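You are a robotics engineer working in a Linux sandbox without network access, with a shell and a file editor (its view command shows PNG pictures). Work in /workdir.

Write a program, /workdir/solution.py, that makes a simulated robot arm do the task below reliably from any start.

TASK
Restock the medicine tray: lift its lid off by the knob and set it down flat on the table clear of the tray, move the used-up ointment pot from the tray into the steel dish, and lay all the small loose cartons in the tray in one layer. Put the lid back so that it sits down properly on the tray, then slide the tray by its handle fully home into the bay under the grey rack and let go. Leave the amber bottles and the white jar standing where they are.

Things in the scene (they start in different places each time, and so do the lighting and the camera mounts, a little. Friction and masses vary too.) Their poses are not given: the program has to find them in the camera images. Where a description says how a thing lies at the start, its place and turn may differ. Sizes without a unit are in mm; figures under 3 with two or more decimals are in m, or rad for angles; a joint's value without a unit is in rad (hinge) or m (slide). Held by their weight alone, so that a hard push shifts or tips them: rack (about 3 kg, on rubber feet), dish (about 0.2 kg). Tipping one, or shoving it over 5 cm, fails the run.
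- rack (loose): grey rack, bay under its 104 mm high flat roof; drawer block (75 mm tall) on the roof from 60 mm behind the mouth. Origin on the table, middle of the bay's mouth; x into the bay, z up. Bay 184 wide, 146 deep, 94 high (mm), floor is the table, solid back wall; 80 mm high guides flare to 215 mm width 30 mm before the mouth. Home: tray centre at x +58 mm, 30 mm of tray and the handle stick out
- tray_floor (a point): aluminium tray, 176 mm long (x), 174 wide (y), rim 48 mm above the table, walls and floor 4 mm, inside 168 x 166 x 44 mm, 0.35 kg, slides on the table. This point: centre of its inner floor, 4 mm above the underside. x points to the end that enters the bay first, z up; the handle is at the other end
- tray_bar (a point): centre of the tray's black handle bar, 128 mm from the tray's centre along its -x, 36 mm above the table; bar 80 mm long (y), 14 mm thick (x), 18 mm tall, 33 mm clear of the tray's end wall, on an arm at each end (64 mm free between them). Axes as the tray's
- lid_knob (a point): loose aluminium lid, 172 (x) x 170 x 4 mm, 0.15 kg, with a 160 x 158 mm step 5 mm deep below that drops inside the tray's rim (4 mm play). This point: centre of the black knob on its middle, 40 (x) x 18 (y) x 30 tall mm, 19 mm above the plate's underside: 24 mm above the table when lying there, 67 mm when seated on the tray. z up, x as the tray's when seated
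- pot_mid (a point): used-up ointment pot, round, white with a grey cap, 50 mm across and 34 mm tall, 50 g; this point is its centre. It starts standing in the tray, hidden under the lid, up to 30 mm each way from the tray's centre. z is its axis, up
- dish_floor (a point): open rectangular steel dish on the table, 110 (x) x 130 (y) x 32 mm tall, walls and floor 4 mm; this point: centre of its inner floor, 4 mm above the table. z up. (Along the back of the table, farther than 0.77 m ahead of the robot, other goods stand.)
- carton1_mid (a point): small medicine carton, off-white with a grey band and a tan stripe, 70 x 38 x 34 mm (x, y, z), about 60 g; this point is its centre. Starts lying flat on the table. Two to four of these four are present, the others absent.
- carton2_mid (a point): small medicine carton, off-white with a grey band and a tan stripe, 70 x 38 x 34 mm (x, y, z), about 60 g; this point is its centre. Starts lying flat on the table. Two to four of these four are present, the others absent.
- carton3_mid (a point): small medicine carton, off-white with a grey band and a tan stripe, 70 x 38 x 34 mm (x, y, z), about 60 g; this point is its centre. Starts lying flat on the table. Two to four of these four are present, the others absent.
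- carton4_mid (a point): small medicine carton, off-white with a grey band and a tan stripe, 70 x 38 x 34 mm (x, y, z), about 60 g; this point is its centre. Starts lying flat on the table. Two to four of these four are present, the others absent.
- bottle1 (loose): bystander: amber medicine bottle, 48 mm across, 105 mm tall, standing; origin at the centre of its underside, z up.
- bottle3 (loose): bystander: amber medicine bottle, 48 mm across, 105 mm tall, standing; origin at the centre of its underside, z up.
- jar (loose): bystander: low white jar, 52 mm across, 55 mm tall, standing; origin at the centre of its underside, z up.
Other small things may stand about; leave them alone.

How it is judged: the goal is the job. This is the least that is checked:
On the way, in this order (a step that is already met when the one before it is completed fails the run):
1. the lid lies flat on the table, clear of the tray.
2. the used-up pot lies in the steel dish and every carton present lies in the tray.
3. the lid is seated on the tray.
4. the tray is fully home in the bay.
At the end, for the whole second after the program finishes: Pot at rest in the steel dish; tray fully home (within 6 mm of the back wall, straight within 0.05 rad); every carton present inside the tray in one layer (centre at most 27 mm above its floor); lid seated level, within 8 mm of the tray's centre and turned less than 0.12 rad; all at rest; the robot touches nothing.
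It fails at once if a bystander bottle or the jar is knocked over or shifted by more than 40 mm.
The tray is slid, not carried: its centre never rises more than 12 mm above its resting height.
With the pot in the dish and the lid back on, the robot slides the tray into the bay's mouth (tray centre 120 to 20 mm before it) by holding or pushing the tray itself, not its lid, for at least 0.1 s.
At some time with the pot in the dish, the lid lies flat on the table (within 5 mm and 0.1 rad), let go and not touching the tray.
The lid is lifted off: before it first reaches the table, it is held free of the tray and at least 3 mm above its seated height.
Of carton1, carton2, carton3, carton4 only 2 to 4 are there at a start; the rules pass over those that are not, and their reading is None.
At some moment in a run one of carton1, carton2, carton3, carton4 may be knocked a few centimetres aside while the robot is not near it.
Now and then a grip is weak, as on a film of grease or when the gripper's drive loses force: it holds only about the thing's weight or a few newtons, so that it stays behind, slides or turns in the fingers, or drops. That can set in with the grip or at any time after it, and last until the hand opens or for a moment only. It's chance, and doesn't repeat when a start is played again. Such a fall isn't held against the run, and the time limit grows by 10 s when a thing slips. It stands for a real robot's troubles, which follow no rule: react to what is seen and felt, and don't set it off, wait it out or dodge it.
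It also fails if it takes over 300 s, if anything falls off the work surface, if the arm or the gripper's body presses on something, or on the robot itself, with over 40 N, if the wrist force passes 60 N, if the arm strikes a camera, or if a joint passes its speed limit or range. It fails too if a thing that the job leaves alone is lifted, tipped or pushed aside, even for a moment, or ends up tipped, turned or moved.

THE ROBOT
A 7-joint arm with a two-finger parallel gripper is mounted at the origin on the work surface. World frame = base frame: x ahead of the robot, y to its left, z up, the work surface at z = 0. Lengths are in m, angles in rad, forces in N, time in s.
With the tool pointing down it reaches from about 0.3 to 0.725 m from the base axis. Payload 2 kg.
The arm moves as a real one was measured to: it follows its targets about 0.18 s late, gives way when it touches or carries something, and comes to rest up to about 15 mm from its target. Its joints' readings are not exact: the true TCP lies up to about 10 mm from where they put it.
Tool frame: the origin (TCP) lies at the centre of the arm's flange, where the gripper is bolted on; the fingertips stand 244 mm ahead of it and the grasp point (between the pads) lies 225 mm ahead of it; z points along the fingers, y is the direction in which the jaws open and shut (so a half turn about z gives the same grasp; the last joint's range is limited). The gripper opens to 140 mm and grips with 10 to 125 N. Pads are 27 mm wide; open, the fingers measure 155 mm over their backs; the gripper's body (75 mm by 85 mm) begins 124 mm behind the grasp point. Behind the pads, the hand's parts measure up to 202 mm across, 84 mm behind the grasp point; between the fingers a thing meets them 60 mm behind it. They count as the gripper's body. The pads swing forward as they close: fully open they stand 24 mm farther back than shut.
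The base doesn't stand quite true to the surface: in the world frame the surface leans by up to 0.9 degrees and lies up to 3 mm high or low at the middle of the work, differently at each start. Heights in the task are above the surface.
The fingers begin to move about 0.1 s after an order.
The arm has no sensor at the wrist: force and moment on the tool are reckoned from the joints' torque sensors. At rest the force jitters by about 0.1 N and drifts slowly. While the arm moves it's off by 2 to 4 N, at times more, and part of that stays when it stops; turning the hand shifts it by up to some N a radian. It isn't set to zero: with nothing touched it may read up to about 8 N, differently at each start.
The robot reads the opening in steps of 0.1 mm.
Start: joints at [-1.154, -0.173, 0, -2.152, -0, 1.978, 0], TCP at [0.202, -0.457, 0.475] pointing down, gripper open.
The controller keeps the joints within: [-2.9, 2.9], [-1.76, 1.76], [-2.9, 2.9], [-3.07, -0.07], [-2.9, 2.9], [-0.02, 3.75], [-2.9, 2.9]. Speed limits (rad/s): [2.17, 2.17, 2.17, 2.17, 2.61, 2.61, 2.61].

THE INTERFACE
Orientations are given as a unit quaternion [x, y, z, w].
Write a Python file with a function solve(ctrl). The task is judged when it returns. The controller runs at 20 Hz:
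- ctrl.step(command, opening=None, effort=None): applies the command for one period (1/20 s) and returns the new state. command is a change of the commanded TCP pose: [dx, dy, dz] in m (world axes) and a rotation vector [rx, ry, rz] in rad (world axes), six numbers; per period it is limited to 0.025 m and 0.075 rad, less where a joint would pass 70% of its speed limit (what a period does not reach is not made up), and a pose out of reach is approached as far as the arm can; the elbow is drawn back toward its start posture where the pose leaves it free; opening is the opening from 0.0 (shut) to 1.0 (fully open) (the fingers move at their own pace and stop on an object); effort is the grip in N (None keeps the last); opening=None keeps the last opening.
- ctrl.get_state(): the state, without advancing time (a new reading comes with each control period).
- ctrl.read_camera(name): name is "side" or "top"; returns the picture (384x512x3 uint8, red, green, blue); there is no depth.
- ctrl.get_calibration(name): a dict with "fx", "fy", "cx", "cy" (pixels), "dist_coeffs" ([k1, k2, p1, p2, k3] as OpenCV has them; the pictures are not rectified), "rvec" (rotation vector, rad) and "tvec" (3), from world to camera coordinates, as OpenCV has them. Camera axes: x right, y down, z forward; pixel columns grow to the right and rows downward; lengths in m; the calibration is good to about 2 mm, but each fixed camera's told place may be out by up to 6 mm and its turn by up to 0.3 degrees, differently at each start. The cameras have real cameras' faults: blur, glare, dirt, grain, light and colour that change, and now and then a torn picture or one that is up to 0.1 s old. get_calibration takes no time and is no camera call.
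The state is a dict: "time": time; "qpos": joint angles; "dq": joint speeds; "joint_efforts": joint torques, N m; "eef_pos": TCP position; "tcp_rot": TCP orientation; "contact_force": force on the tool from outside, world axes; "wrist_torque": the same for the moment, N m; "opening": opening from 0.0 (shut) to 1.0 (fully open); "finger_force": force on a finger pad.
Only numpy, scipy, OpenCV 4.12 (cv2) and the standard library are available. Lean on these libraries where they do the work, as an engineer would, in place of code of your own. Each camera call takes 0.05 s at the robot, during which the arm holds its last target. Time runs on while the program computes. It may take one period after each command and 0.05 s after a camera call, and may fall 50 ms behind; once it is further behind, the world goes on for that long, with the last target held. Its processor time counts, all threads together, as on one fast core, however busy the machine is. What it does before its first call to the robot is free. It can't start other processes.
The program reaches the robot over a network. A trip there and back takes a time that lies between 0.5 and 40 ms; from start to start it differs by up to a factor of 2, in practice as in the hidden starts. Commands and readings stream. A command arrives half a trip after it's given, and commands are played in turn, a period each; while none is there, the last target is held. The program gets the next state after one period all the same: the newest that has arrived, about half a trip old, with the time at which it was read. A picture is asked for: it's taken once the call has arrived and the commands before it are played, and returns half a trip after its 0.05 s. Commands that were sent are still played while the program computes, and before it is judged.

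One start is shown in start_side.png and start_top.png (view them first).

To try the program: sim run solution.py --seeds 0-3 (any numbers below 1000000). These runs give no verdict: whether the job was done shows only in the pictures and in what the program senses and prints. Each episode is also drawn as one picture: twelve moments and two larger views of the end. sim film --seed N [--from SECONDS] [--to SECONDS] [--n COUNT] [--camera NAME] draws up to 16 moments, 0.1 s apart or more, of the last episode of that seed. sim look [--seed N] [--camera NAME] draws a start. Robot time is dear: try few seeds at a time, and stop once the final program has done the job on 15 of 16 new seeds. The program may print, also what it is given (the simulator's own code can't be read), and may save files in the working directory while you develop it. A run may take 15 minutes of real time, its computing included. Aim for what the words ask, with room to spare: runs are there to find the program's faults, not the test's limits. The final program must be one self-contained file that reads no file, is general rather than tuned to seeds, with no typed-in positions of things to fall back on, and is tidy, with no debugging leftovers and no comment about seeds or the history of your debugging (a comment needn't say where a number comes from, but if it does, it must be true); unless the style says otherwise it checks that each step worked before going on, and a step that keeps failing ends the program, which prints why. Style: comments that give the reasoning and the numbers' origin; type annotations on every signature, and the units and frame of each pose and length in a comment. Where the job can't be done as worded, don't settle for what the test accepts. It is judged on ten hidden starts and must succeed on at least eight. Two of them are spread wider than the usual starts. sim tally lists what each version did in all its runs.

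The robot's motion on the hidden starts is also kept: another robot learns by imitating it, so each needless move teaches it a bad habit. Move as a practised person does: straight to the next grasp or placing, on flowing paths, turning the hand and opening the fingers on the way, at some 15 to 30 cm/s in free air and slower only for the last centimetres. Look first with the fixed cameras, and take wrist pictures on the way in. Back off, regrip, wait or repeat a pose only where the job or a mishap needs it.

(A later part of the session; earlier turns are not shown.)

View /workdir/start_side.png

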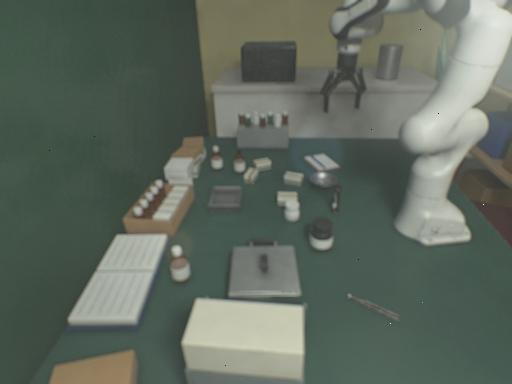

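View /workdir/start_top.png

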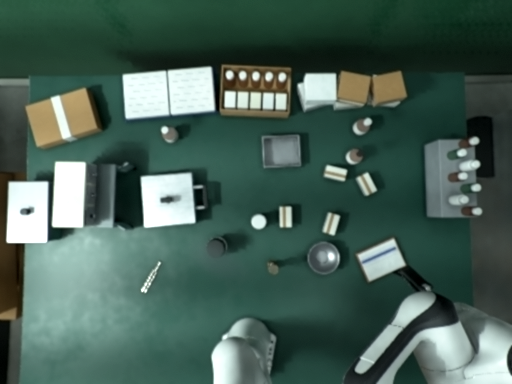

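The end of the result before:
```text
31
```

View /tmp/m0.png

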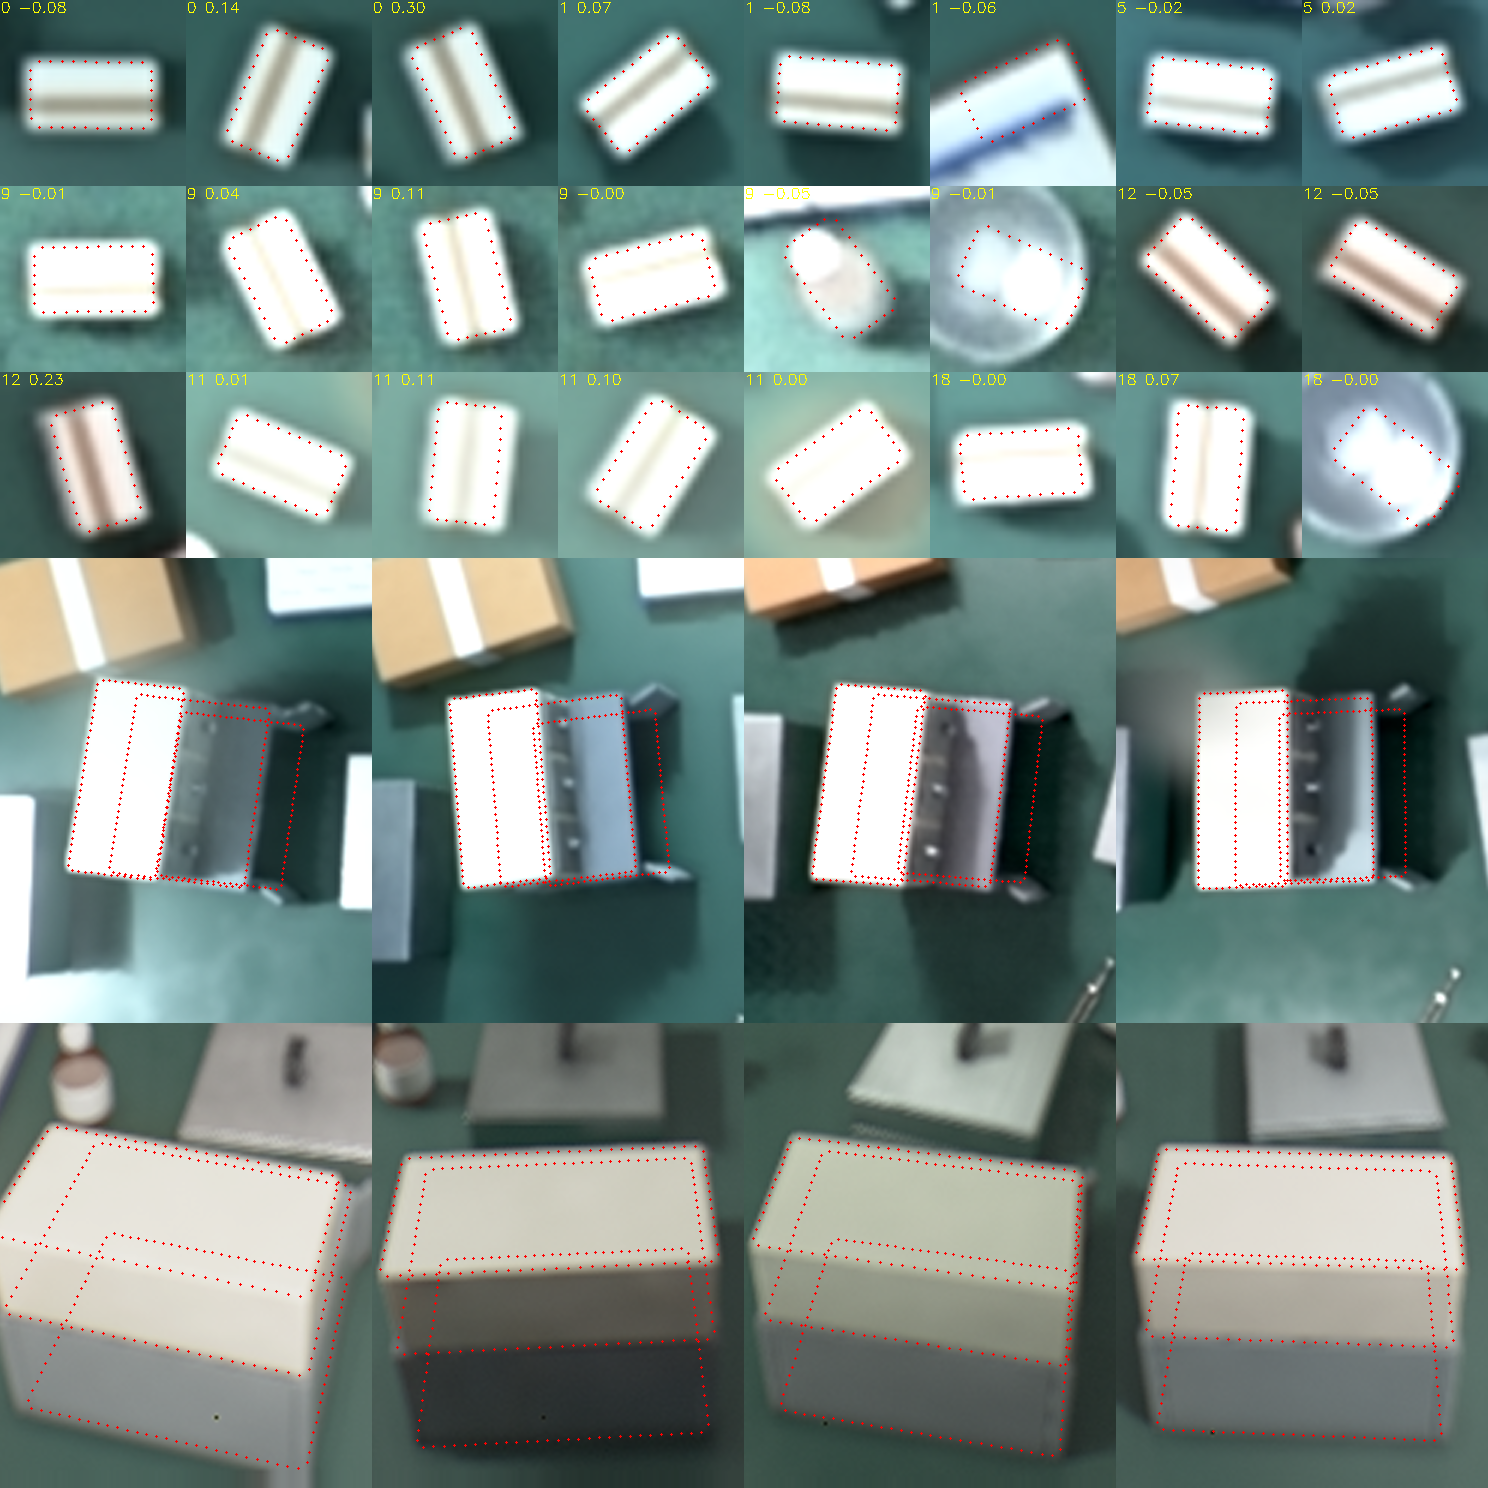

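```bash
cd /workdir; cat > dev/ed.py <<'E'
def sub(fn,*pairs):
    t=open(fn).read()
    for a,b in zip(pairs[::2],pairs[1::2]):
        if isinstance(a,tuple):
            assert t.count(a[0])==1,(t.count(a[0]),a[0]); i=t.index(a[0]); j=t.index(a[1],i+1) if a[1] else len(t); t=t[:i]+b+t[j:]
        else:
            assert t.count(a)==1,(t.count(a),a); t=t.replace(a,b)
    open(fn,'w').write(t)
E
cat > /tmp/e.py <<'E'
from ed import sub
sub('dev/p1.py',
('BLOCK_X = ','COARSE ='),'''BLOCK_EDGES = outline(BLOCK, BLOCK[2], BLOCK_FRONT + BLOCK[0] / 2)
RACK_BACK, RACK_SIDE = BLOCK_FRONT + BLOCK[0], BLOCK[1] / 2  # rack frame
# From above the roof's lip shows against the dark bay. The side camera is behind the rack, where
# the block's top merges with its back, whose foot shows against the grey.
RACK_EDGES = (np.vstack([BLOCK_EDGES, edge((0, -RACK_SIDE, ROOF_Z), (0, RACK_SIDE, ROOF_Z), (-1, 0, 0))]),
              np.vstack([BLOCK_EDGES[BLOCK_EDGES[:, 3] < 1],
                         edge((RACK_BACK, -RACK_SIDE, ROOF_Z), (RACK_BACK, RACK_SIDE, ROOF_Z), (1, 0, 0))]))
''',
('    best_vote, best = 0.0, []','    if best_vote < 0.7'),'''    views, best_vote, best = (top, side), 0.0, []
    # To the side camera the block's back adds about 45 mm to the depth of its top.
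    for first, depth in ((0, BLOCK[0]), (1, BLOCK[0]), (1, BLOCK[0] + 0.045)):
        for middle in views[first].rectangles((depth, BLOCK[1]), BLOCK[2], COARSE, 3):
            away = np.arctan2(middle[1] - tray[1], middle[0] - tray[0])
            yaw = away + wrapped(middle[2] - away, np.pi)
            if abs(yaw - away) > 0.7 or middle[0] > BACK_ROW or apart(middle, tray) < TRAY[0]:
                continue
            mouth = np.append(middle[:2] - (BLOCK_FRONT + depth / 2) * heading(yaw), yaw)
            mouth = views[first].fit(mouth, RACK_EDGES[first], (9, 5, 3)).pose
            fits = [view.fit(mouth, model) for view, model in zip(views, RACK_EDGES)]
            if sum(map(quality, fits)) > best_vote:
                best_vote, best = sum(map(quality, fits)), fits
''',
'''        things = ~(bare | sheen)
''','''        # Steel mirrors the green, but is brighter than the table round it.
        around = cv2.medianBlur(rgb[..., 0].astype(np.uint8), 21)
        things = ~(bare | sheen) | (light - np.log(around + 12.0) > 0.2)
''',
'''Sheen fades the green,
        so each pixel is compared with the table round it."""''','''"""''',
'as well. """','as well."""',
'return fit.support - 0.4 * max(abs(fit.growth - 0.3) - 0.8, 0.0)','return max(fit.support - 0.4 * max(abs(fit.growth - 0.8) - 0.9, 0.0), 0.0)',
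'glare accounts for up to 1 px of growth','glare accounts for up to 1.7 px of growth',
('def stripe_contrast',None),'''def find_boxes(top: View, size: Vector, grid: Grid, least: float) -> list[Array]:
    """Flat poses of the off-white boxes of a size on the table whose fit has at least that quality."""
    edges, found = outline(size, size[2]), []
    inside, outside = (outline(np.add(size, margin), size[2])[:, :3] for margin in (-0.008, 0.022))
    for pose in top.rectangles(size, size[2], grid, 9):
        fit = top.fit(pose, edges, (2.5, 2))
        # Round things, and parts of larger ones, are not bright out to the edge all the way round.
        level = top.sample(top.red, to_world(fit.pose, inside))
        step = level - top.sample(top.red, to_world(fit.pose, outside))
        even = np.percentile(step, 20) > 0.45 * np.percentile(step, 80) > 0.1 * np.median(level)
        if (quality(fit) >= least and fit.visible > 0.8 and even
                and all(apart(fit.pose, other) > 0.03 for other in found)):
            found.append(fit.pose)
    return found


# ---------------------------------------------------------------- room to move

class Clutter:
    """The things that are to be left alone, as maps on the TABLE grid."""

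    LOW, TALL = 0.060, 0.112  # just over the jar's and the bottles' heights

    def __init__(self, top: View, side: View, rack: Array, dish: Array, cartons: list[Array]) -> None:
        (above, burnt), (aside, _) = top.not_table(), side.not_table()
        taken = top.camera.flatten(above, TABLE, 0.02) > 0
        taken |= (top.camera.flatten(burnt, TABLE, 0.0) & side.camera.flatten(aside, TABLE, 0.0)) > 0
        for carton in cartons:  # blur and their sides widen them by up to 12 mm
            taken &= box_distance(carton, CARTON, TABLE.xy) > 0.012
        labels = ndimage.label(taken, np.ones((3, 3)))[0]
        taken &= (np.bincount(labels.ravel()) > 8)[labels]  # specks are grain or dirt
        # A real thing also covers its place in the side picture; a fleck of sheen does not.
        aside = cv2.dilate(aside | side.hidden, None)
        taken &= cv2.dilate(side.camera.flatten(aside, TABLE, 0.01), None, iterations=3) > 0
        taken = ndimage.binary_fill_holes(taken)
        # Tall is where an upright line stays within things' outlines in the side picture.
        tall = taken & (box_distance(dish, DISH, TABLE.xy) > 0.012)
        for z in (0.02, 0.04, 0.06, 0.08):
            tall &= side.camera.flatten(aside, TABLE, z) > 0
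        in_rack = box_distance(np.append(to_world(rack, (0.06, 0)), rack[2]), (0.19, 0.235), TABLE.xy) < 0
        block = np.append(to_world(rack, (BLOCK_FRONT + BLOCK[0] / 2, 0)), rack[2])
        tall |= in_rack | (TABLE.xy[..., 0] > BACK_ROW)
        taken |= tall | (box_distance(dish, DISH, TABLE.xy) < 0)
        self.height = np.where(tall, self.TALL, self.LOW * taken)
        self.height[box_distance(block, BLOCK, TABLE.xy) < 0] = BLOCK[2]
        self.to_any, self.to_tall = (
            (ndimage.distance_transform_edt(~mask) - ndimage.distance_transform_edt(mask)) * TABLE.cell
            for mask in (taken, tall))

    def highest(self, start: Vector, end: Vector, radius: float) -> float:
        """Height of the tallest thing within radius of the straight way from start to end."""
        way = np.zeros(TABLE.shape, np.uint8)
        ends = [np.round((np.array(p[:2]) - TABLE.low) / TABLE.cell).astype(int)[::-1] for p in (start, end)]
        cv2.line(way, *ends, 1, round(2 * radius / TABLE.cell))
        return float(self.height[way > 0].max(initial=0.0))
''',
'COARSE = Grid((0.15, -REACH[1]), (REACH[1] + 0.12, REACH[1]), 0.008)  # enough for the large things\n',
'COARSE = Grid((0.0, -REACH[1]), (REACH[1] + 0.12, REACH[1]), 0.008)  # enough for the large things\nWORK = Grid((0.12, -0.66), (BACK_ROW + 0.01, 0.5), 0.004)  # where a carton may lie\n',
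)
sub('dev/t1.py','cs=find_cartons(top,TABLE)','cs=find_boxes(top,CARTON,WORK,.8); cl=Clutter(top,side,rack,dish,cs)',
'draw(im,top,rack,RACK_EDGES,','draw(im,top,rack,RACK_EDGES[0],','top.fit(rack,RACK_EDGES),side.fit(rack,RACK_EDGES)','top.fit(rack,RACK_EDGES[0]),side.fit(rack,RACK_EDGES[1])',
"stripe_contrast(top,c,.034))","top.fit(c,CARTON_EDGES,(2,)).growth)","len(cs),","len(cs),len(find_boxes(top,CARTON,WORK,.5)),'BAD'*(len(cs)!=int('323232334444323233233244323232'[s])),",
("    row=[]","cv2.imwrite"),'''    o=top.camera.flatten(top.rgb[...,::-1].copy(),TABLE,.02); m=cl.height>0; o[m]=o[m]*.5+(0,0,127); m=cl.height>.1; o[m]=o[m]*.5+(127,0,0); ms.append(o[::-1,::-1].astype('u1'))
''',("for k in range(2): cv2",None),"cv2.imwrite('/tmp/m1.png',np.vstack([np.hstack(ms[i:i+5]) for i in range(0,30,5)]))\n")
E
PYTHONPATH=dev python3 /tmp/e.py; python3 dev/t1.py
```

View /tmp/m1.png

```text
Traceback (most recent call last):
  File "/workdir/dev/t1.py", line 16, in <module>
    cs=find_boxes(top,CARTON,WORK,.8); cl=Clutter(top,side,rack,dish,cs)
  File "/workdir/dev/p1.py", line 409, in find_boxes
    step = level - top.sample(top.red, to_world(fit.pose, outside))
           ~~~~~~^~~~~~~~~~~~~~~~~~~~~~~~~~~~~~~~~~~~~~~~~~~~~~~~~~
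ValueError: operands could not be broadcast together with shapes (28,) (42,)
```

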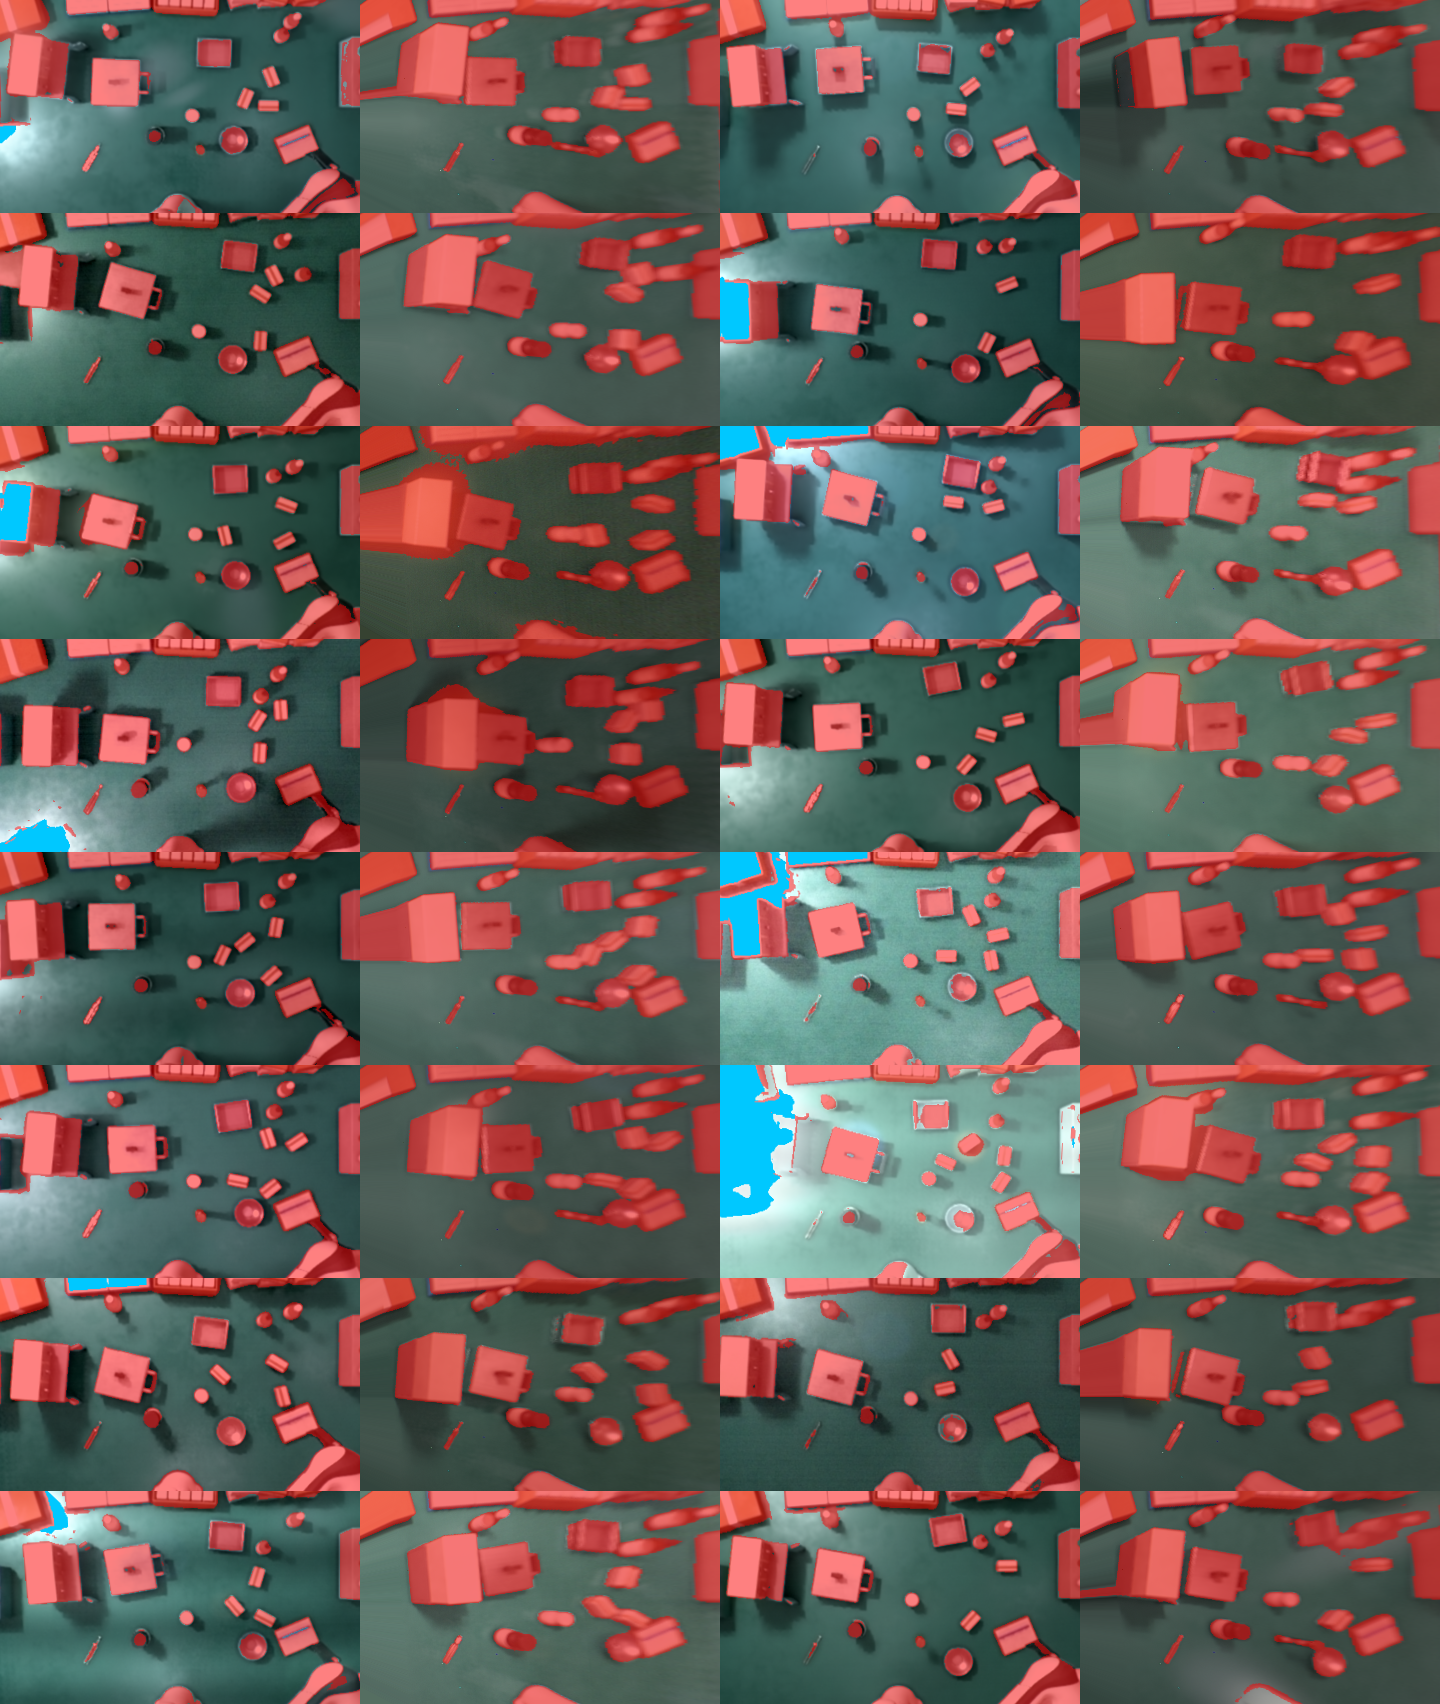

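```bash
cd /workdir; PYTHONPATH=dev python3 - <<'E'
from ed import sub
sub('dev/p1.py','(outline(np.add(size, margin), size[2])[:, :3] for margin in (-0.008, 0.022))','(edges[:, :3] + margin * edges[:, 3:] for margin in (-0.004, 0.012))')
E
python3 dev/t1.py | cut -c1-6,31-
```

```text
0 t0.3.4] rack 0.85 0.85| 1.00 0.59 [ 1.  6. -8.] dish 1.00 0.40 3 4  1.00/0.57 1.00/0.47 1.00/0.84 [-0.169  0.017] 0.08
1 t0.3.4] rack 1.00 0.73| 0.98 0.36 [ -3.   4. -21.] dish 1.00 0.38 2 2  1.00/0.49 1.00/0.55 [-0.194 -0.001] -0.04
2 t0.3] rack 0.82 0.96| 0.98 0.97 [-1.  5.  6.] dish 1.00 0.48 3 3  1.00/0.83 0.97/0.76 1.00/0.62 [-0.181  0.01 ] -0.18
3 t0.3] rack 0.84 0.74| 0.99 0.86 [ 1. -3. 17.] dish 1.00 0.47 2 2  1.00/0.85 0.88/0.53 [-0.209 -0.005] -0.14
4 t0.2.1] rack 0.89 0.78| 0.93 0.24 [ -1.  -0. -11.] dish 1.00 0.37 3 4  1.00/0.47 1.00/0.69 1.00/0.80 [-0.18  -0.002] -0.15
5 t0.3.8] rack 1.00 0.99| 0.96 1.57 [-0.  6. -6.] dish 0.98 0.43 2 2  1.00/0.54 0.88/0.57 [-0.209 -0.001] -0.19
6 t0.3.2] rack 1.00 0.92| 0.98 0.76 [-2. -1. -6.] dish 1.00 0.55 3 3  1.00/0.72 1.00/0.97 1.00/0.66 [-0.164  0.005] -0.06
7 t0.3.3] rack 1.00 1.08| 0.89 1.77 [-1.  3.  8.] dish 1.00 0.49 3 5  1.00/0.62 1.00/0.53 0.81/0.43 [-0.197  0.015] 0.12
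8 t0.3.1] rack 0.81 0.52| 1.00 0.56 [ -0.  -0. -13.] dish 1.00 0.44 4 4  1.00/0.70 1.00/0.48 1.00/0.59 1.00/0.74 [-0.17  -0.004] -0.06
9 t0.3] rack 0.77 1.39| 0.99 0.24 [  4.  -5. -15.] dish 0.98 0.51 4 6  1.00/0.97 1.00/1.18 0.97/1.12 0.94/0.98 [-0.18   0.019] 0.14
10 t0.2] rack 1.00 1.10| 1.00 0.64 [ -0.   1. -22.] dish 1.00 0.37 4 4  1.00/0.52 1.00/0.72 1.00/0.75 0.94/0.63 [-0.186 -0.013] 0.13
11 t0.0.1] rack 0.45 -0.09| 0.98 0.93 [ 5. -8.  5.] dish 1.00 0.48 3 5 BAD 1.00/0.77 1.00/1.19 1.00/1.10 [-0.205  0.02 ] -0.15
12 t0.0.5] rack 1.00 0.76| 0.94 0.64 [ 1. -3. -2.] dish 1.00 0.53 3 4  1.00/0.50 0.97/0.59 1.00/0.68 [-0.194 -0.01 ] -0.16
13 t0.1.7] rack 1.00 0.53| 0.99 0.65 [ 1.  6. -7.] dish 0.98 0.52 2 2  1.00/0.41 1.00/0.44 [-0.207  0.022] -0.21
14 t0.1.7] rack 1.00 0.68| 0.99 0.45 [-0. -1.  6.] dish 0.98 0.56 3 4  1.00/0.58 0.97/0.50 1.00/0.73 [-0.18   0.003] 0.08
15 t0.2] rack 1.00 0.84| 0.91 0.92 [-1.  5. -4.] dish 1.00 0.40 2 2  1.00/0.56 0.94/0.59 [-0.184 -0.012] -0.06
16 t0.2.4] rack 1.00 0.74| 0.95 0.67 [ -2.  -4. -12.] dish 1.00 0.48 3 3  1.00/0.49 1.00/0.67 1.00/0.91 [-0.183 -0.018] 0.14
17 t0.4.1] rack 1.00 1.11| 0.88 1.04 [-2. 10. -5.] dish 1.00 0.38 3 4  1.00/0.75 0.91/0.59 1.00/0.60 [-0.201 -0.006] 0.04
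18 t0.3] rack 0.83 1.45| 0.99 1.62 [ 4. -1. 22.] dish 1.00 0.49 2 4  1.00/1.07 0.97/1.19 [-0.163  0.001] 0.02
19 t0.3. ] rack 0.87 0.78| 0.99 0.77 [-1.  5. 13.] dish 1.00 0.39 3 4  1.00/0.39 1.00/0.69 1.00/0.44 [-0.194  0.011] 0.01
20 t0.0.3] rack 0.95 0.47| 0.93 0.14 [ 1. -7. 10.] dish 1.00 0.61 3 4  1.00/0.70 1.00/0.71 0.91/0.93 [-0.192 -0.017] 0.18
21 t0.6] rack 0.89 1.04| 0.88 0.00 [  1.   5. -20.] dish 0.98 0.46 2 3  1.00/0.55 1.00/0.59 [-0.18   0.019] -0.16
22 t0.0.5] rack 1.00 0.75| 0.95 0.75 [ -0.  -4. -17.] dish 1.00 0.52 4 4  1.00/0.64 1.00/0.76 1.00/0.84 1.00/0.58 [-0.19   0.018] 0.13
23 t0.0.3] rack 0.99 0.69| 0.99 0.45 [ 2. -3. -9.] dish 1.00 0.47 4 4  1.00/0.44 1.00/0.60 1.00/0.66 1.00/0.58 [-0.179  0.014] -0.12
24 t0.4. ] rack 1.00 0.91| 0.96 0.78 [-0. 12. 12.] dish 1.00 0.47 3 3  0.97/0.73 1.00/0.42 1.00/0.63 [-0.182  0.004] -0.17
25 t0.0.7] rack 1.00 0.48| 0.99 0.61 [ -2.  -7. -12.] dish 0.98 0.40 2 2  1.00/0.57 1.00/0.62 [-0.212 -0.01 ] 0.12
26 t0.0.8] rack 0.77 0.30| 1.00 1.15 [-0. -6. -2.] dish 1.00 0.46 3 3  1.00/0.70 1.00/0.50 0.84/0.90 [-0.172  0.005] -0.15
27 t0.2] rack 1.00 1.05| 0.87 0.92 [-0.  4. 15.] dish 1.00 0.55 2 2  1.00/0.74 1.00/0.79 [-0.166  0.011] -0.13
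28 t0.2.3] rack 0.92 0.58| 0.95 0.39 [-2.  3. 10.] dish 1.00 0.48 3 3  1.00/0.54 1.00/0.66 0.97/0.60 [-0.21  -0.006] 0.18
29 t0.4] rack 0.97 0.65| 0.95 0.09 [ -1. -11.   6.] dish 1.00 0.47 2 3  1.00/0.48 1.00/0.65 [-0.205 -0.02 ] -0.05
```

View /tmp/m1.png

```bash
cd /workdir; cat > dev/t3.py <<'E'
import pickle
from p1 import *
rows=[]
for s in range(30):
    d=pickle.load(open(f'data/s{s}.pkl','rb'))
    full=View(Camera(d['cal']['top']),d['top'],np.array([[.2,-.457,.5,.08]]))
    n=int('323232334444323233233244323232'[s])
    tr=sorted([full.fit(p,CARTON_EDGES,(2.5,2)) for p in full.rectangles(CARTON,.034,WORK,9)[:n]],key=quality)
    for k in range(4):
        top=View(Camera(d['cal']['top']),d['top'][k:k+1],np.array([[.2,-.457,.5,.08]]))
        for r,p in enumerate(top.rectangles(CARTON,.034,WORK,9)):
            f=top.fit(p,CARTON_EDGES,(2.5,2))
            P=patch((.092,.06),20); dd=box_distance((0,0,0),CARTON,P)
            v=top.sample(top.red,to_world(f.pose,np.insert(P,2,.034,1))); m=(dd>-.008)
            c=np.corrcoef(v[m],np.tanh(-(dd[m]-.002)/.004))[0,1]
            rows.append((any(apart(f.pose,t.pose)<.01 for t in tr),s,k,r,round(quality(f),2),round(c,2),np.round(f.pose,2).tolist()))
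T=[r for r in rows if r[0]];F=[r for r in rows if not r[0]]
print(len(T))
for r in sorted(T,key=lambda r:r[4])[:5]+sorted(T,key=lambda r:r[5])[:5]+sorted(F,key=lambda r:-r[4])[:5]+sorted(F,key=lambda r:-r[5])[:8]:print(*r)
E
python3 dev/t3.py
```

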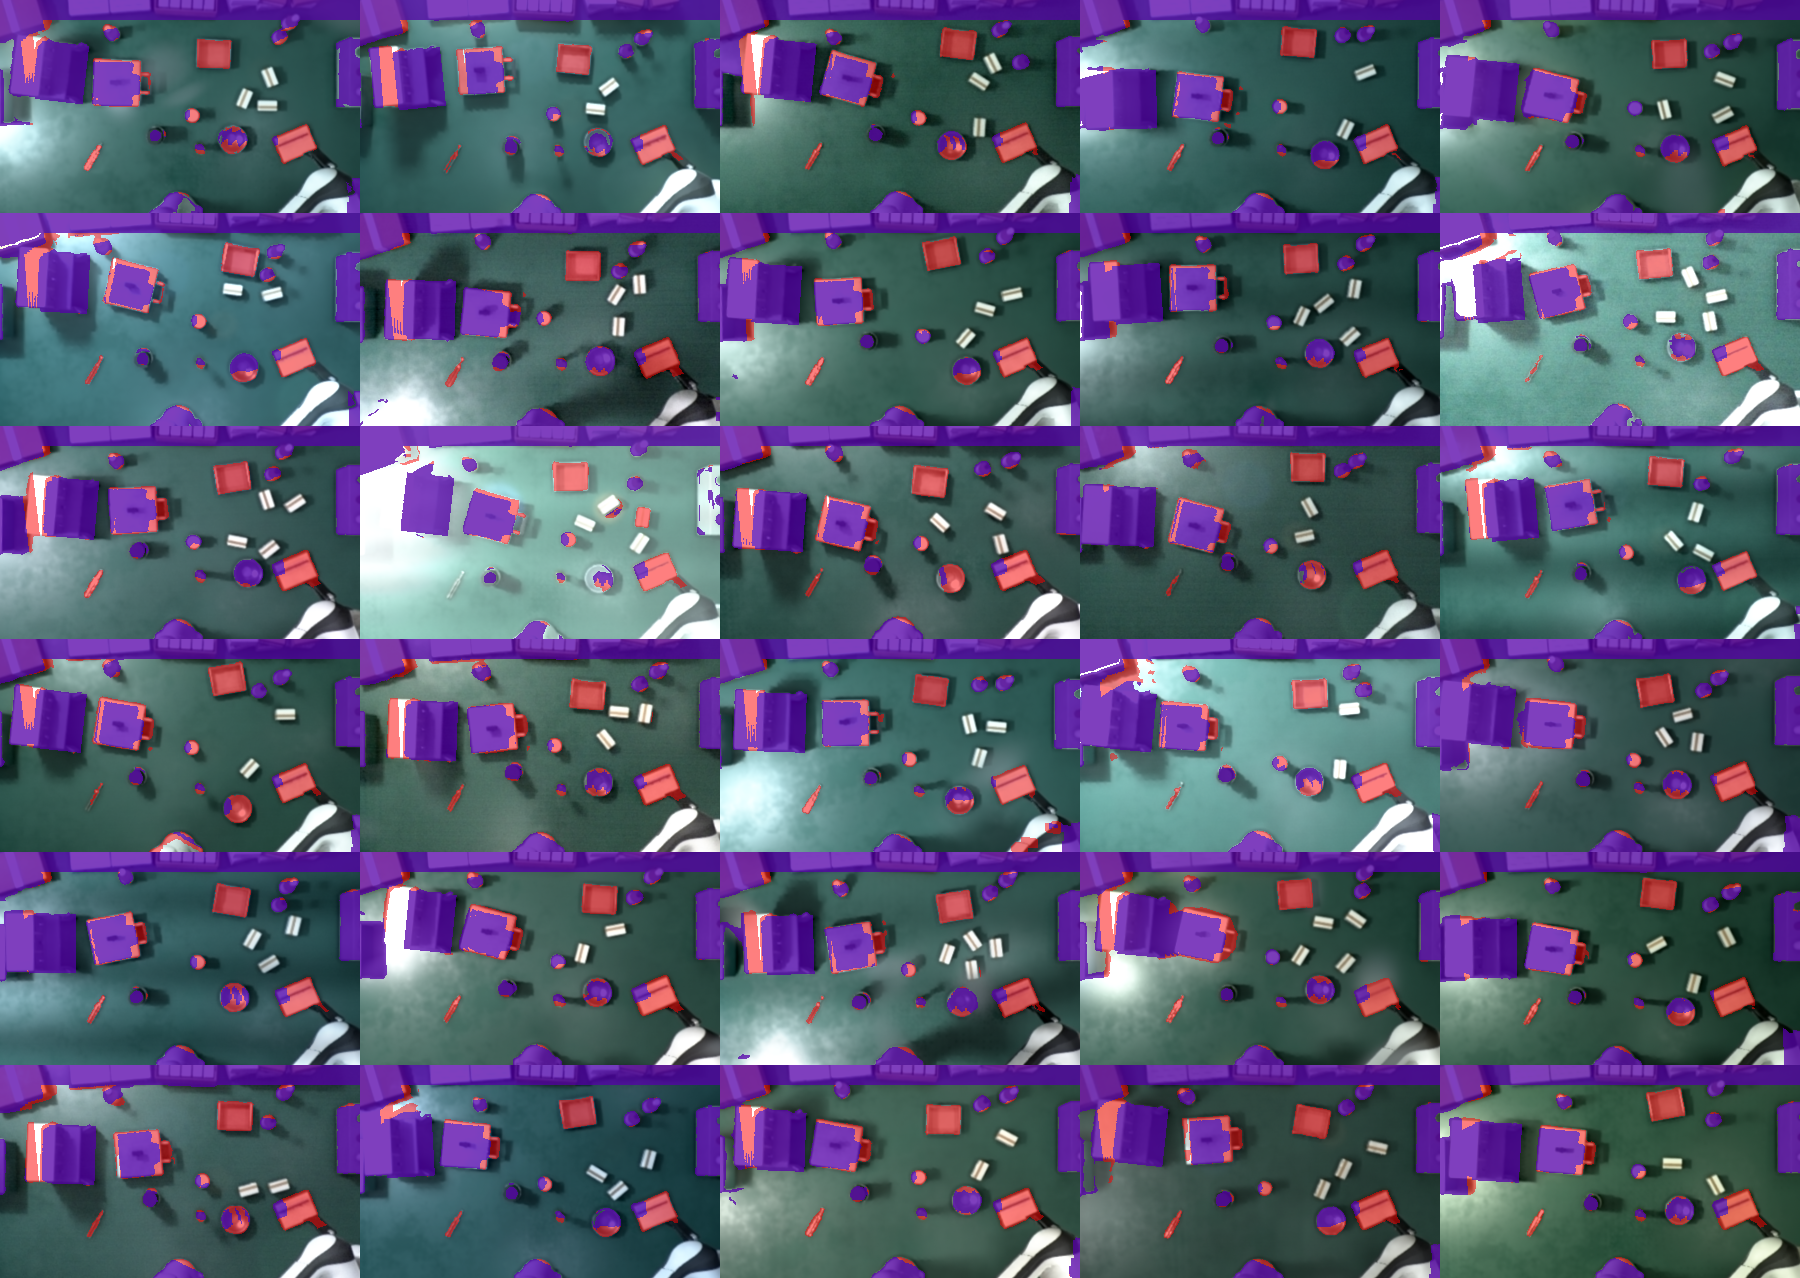

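```text
342
True 18 1 1 0.41 0.8 [0.72, -0.37, 2.37]
True 18 2 1 0.44 0.81 [0.72, -0.37, 2.38]
True 18 3 1 0.44 0.81 [0.72, -0.37, 2.38]
True 18 0 1 0.47 0.8 [0.72, -0.37, 2.41]
True 22 0 3 0.66 0.79 [0.74, -0.43, 2.43]
True 22 2 3 0.72 0.76 [0.74, -0.43, 2.43]
True 22 1 3 0.66 0.77 [0.74, -0.43, 2.43]
True 22 3 3 0.69 0.77 [0.74, -0.43, 2.43]
True 22 0 3 0.66 0.79 [0.74, -0.43, 2.43]
True 18 0 1 0.47 0.8 [0.72, -0.37, 2.41]
False 1 0 1 1.0 0.98 [0.41, -0.22, 1.46]
False 1 1 2 1.0 0.98 [0.41, -0.22, 1.46]
False 1 2 1 1.0 0.98 [0.41, -0.22, 1.46]
False 1 3 2 1.0 0.98 [0.41, -0.22, 1.46]
False 2 0 3 1.0 0.98 [0.52, -0.32, 0.99]
False 1 0 1 1.0 0.98 [0.41, -0.22, 1.46]
False 1 1 2 1.0 0.98 [0.41, -0.22, 1.46]
False 1 2 1 1.0 0.98 [0.41, -0.22, 1.46]
False 1 3 2 1.0 0.98 [0.41, -0.22, 1.46]
False 2 0 3 1.0 0.98 [0.52, -0.32, 0.99]
False 2 1 3 1.0 0.98 [0.52, -0.32, 0.98]
False 2 2 3 1.0 0.98 [0.52, -0.32, 0.99]
False 2 3 3 1.0 0.98 [0.52, -0.32, 0.99]
```

```bash
cd /workdir; sed -i 's/top.rectangles(CARTON,.034,WORK,9)/top.rectangles(CARTON,.034,WORK,20)/; /^T=/,$d' dev/t3.py; cat >> dev/t3.py <<'E'
N=4*sum(map(int,'323232334444323233233244323232')); rows.sort(key=lambda r:-r[5]-.2*r[4]); print(N,max(r[3] for r in rows[:N]))
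for r in rows[N-8:N]+[('-',)]+rows[N:N+8]:print(*r[1:])
E
python3 dev/t3.py
```

```text
344 5
2 1 2 0.94 0.94 [0.59, -0.37, 0.49]
18 1 2 0.94 0.94 [0.33, -0.32, -0.07]
20 2 2 0.94 0.94 [0.55, -0.45, 2.88]
3 3 1 0.88 0.95 [0.56, -0.42, 1.95]
20 1 2 0.97 0.93 [0.55, -0.45, 2.88]
22 2 5 1.0 0.92 [0.38, -0.29, 0.13]
11 2 2 0.97 0.92 [0.38, -0.4, 2.55]
11 3 3 0.97 0.92 [0.38, -0.4, 2.53]

22 2 2 0.97 0.92 [0.47, -0.38, 0.12]
7 0 2 0.81 0.95 [0.52, -0.45, 1.79]
7 1 2 0.81 0.95 [0.52, -0.45, 1.79]
7 2 2 0.81 0.95 [0.52, -0.45, 1.79]
7 3 2 0.81 0.95 [0.52, -0.45, 1.79]
11 0 5 1.0 0.91 [0.53, -0.27, 2.18]
11 1 8 1.0 0.91 [0.53, -0.27, 2.17]
22 0 5 1.0 0.91 [0.38, -0.29, 0.13]
```

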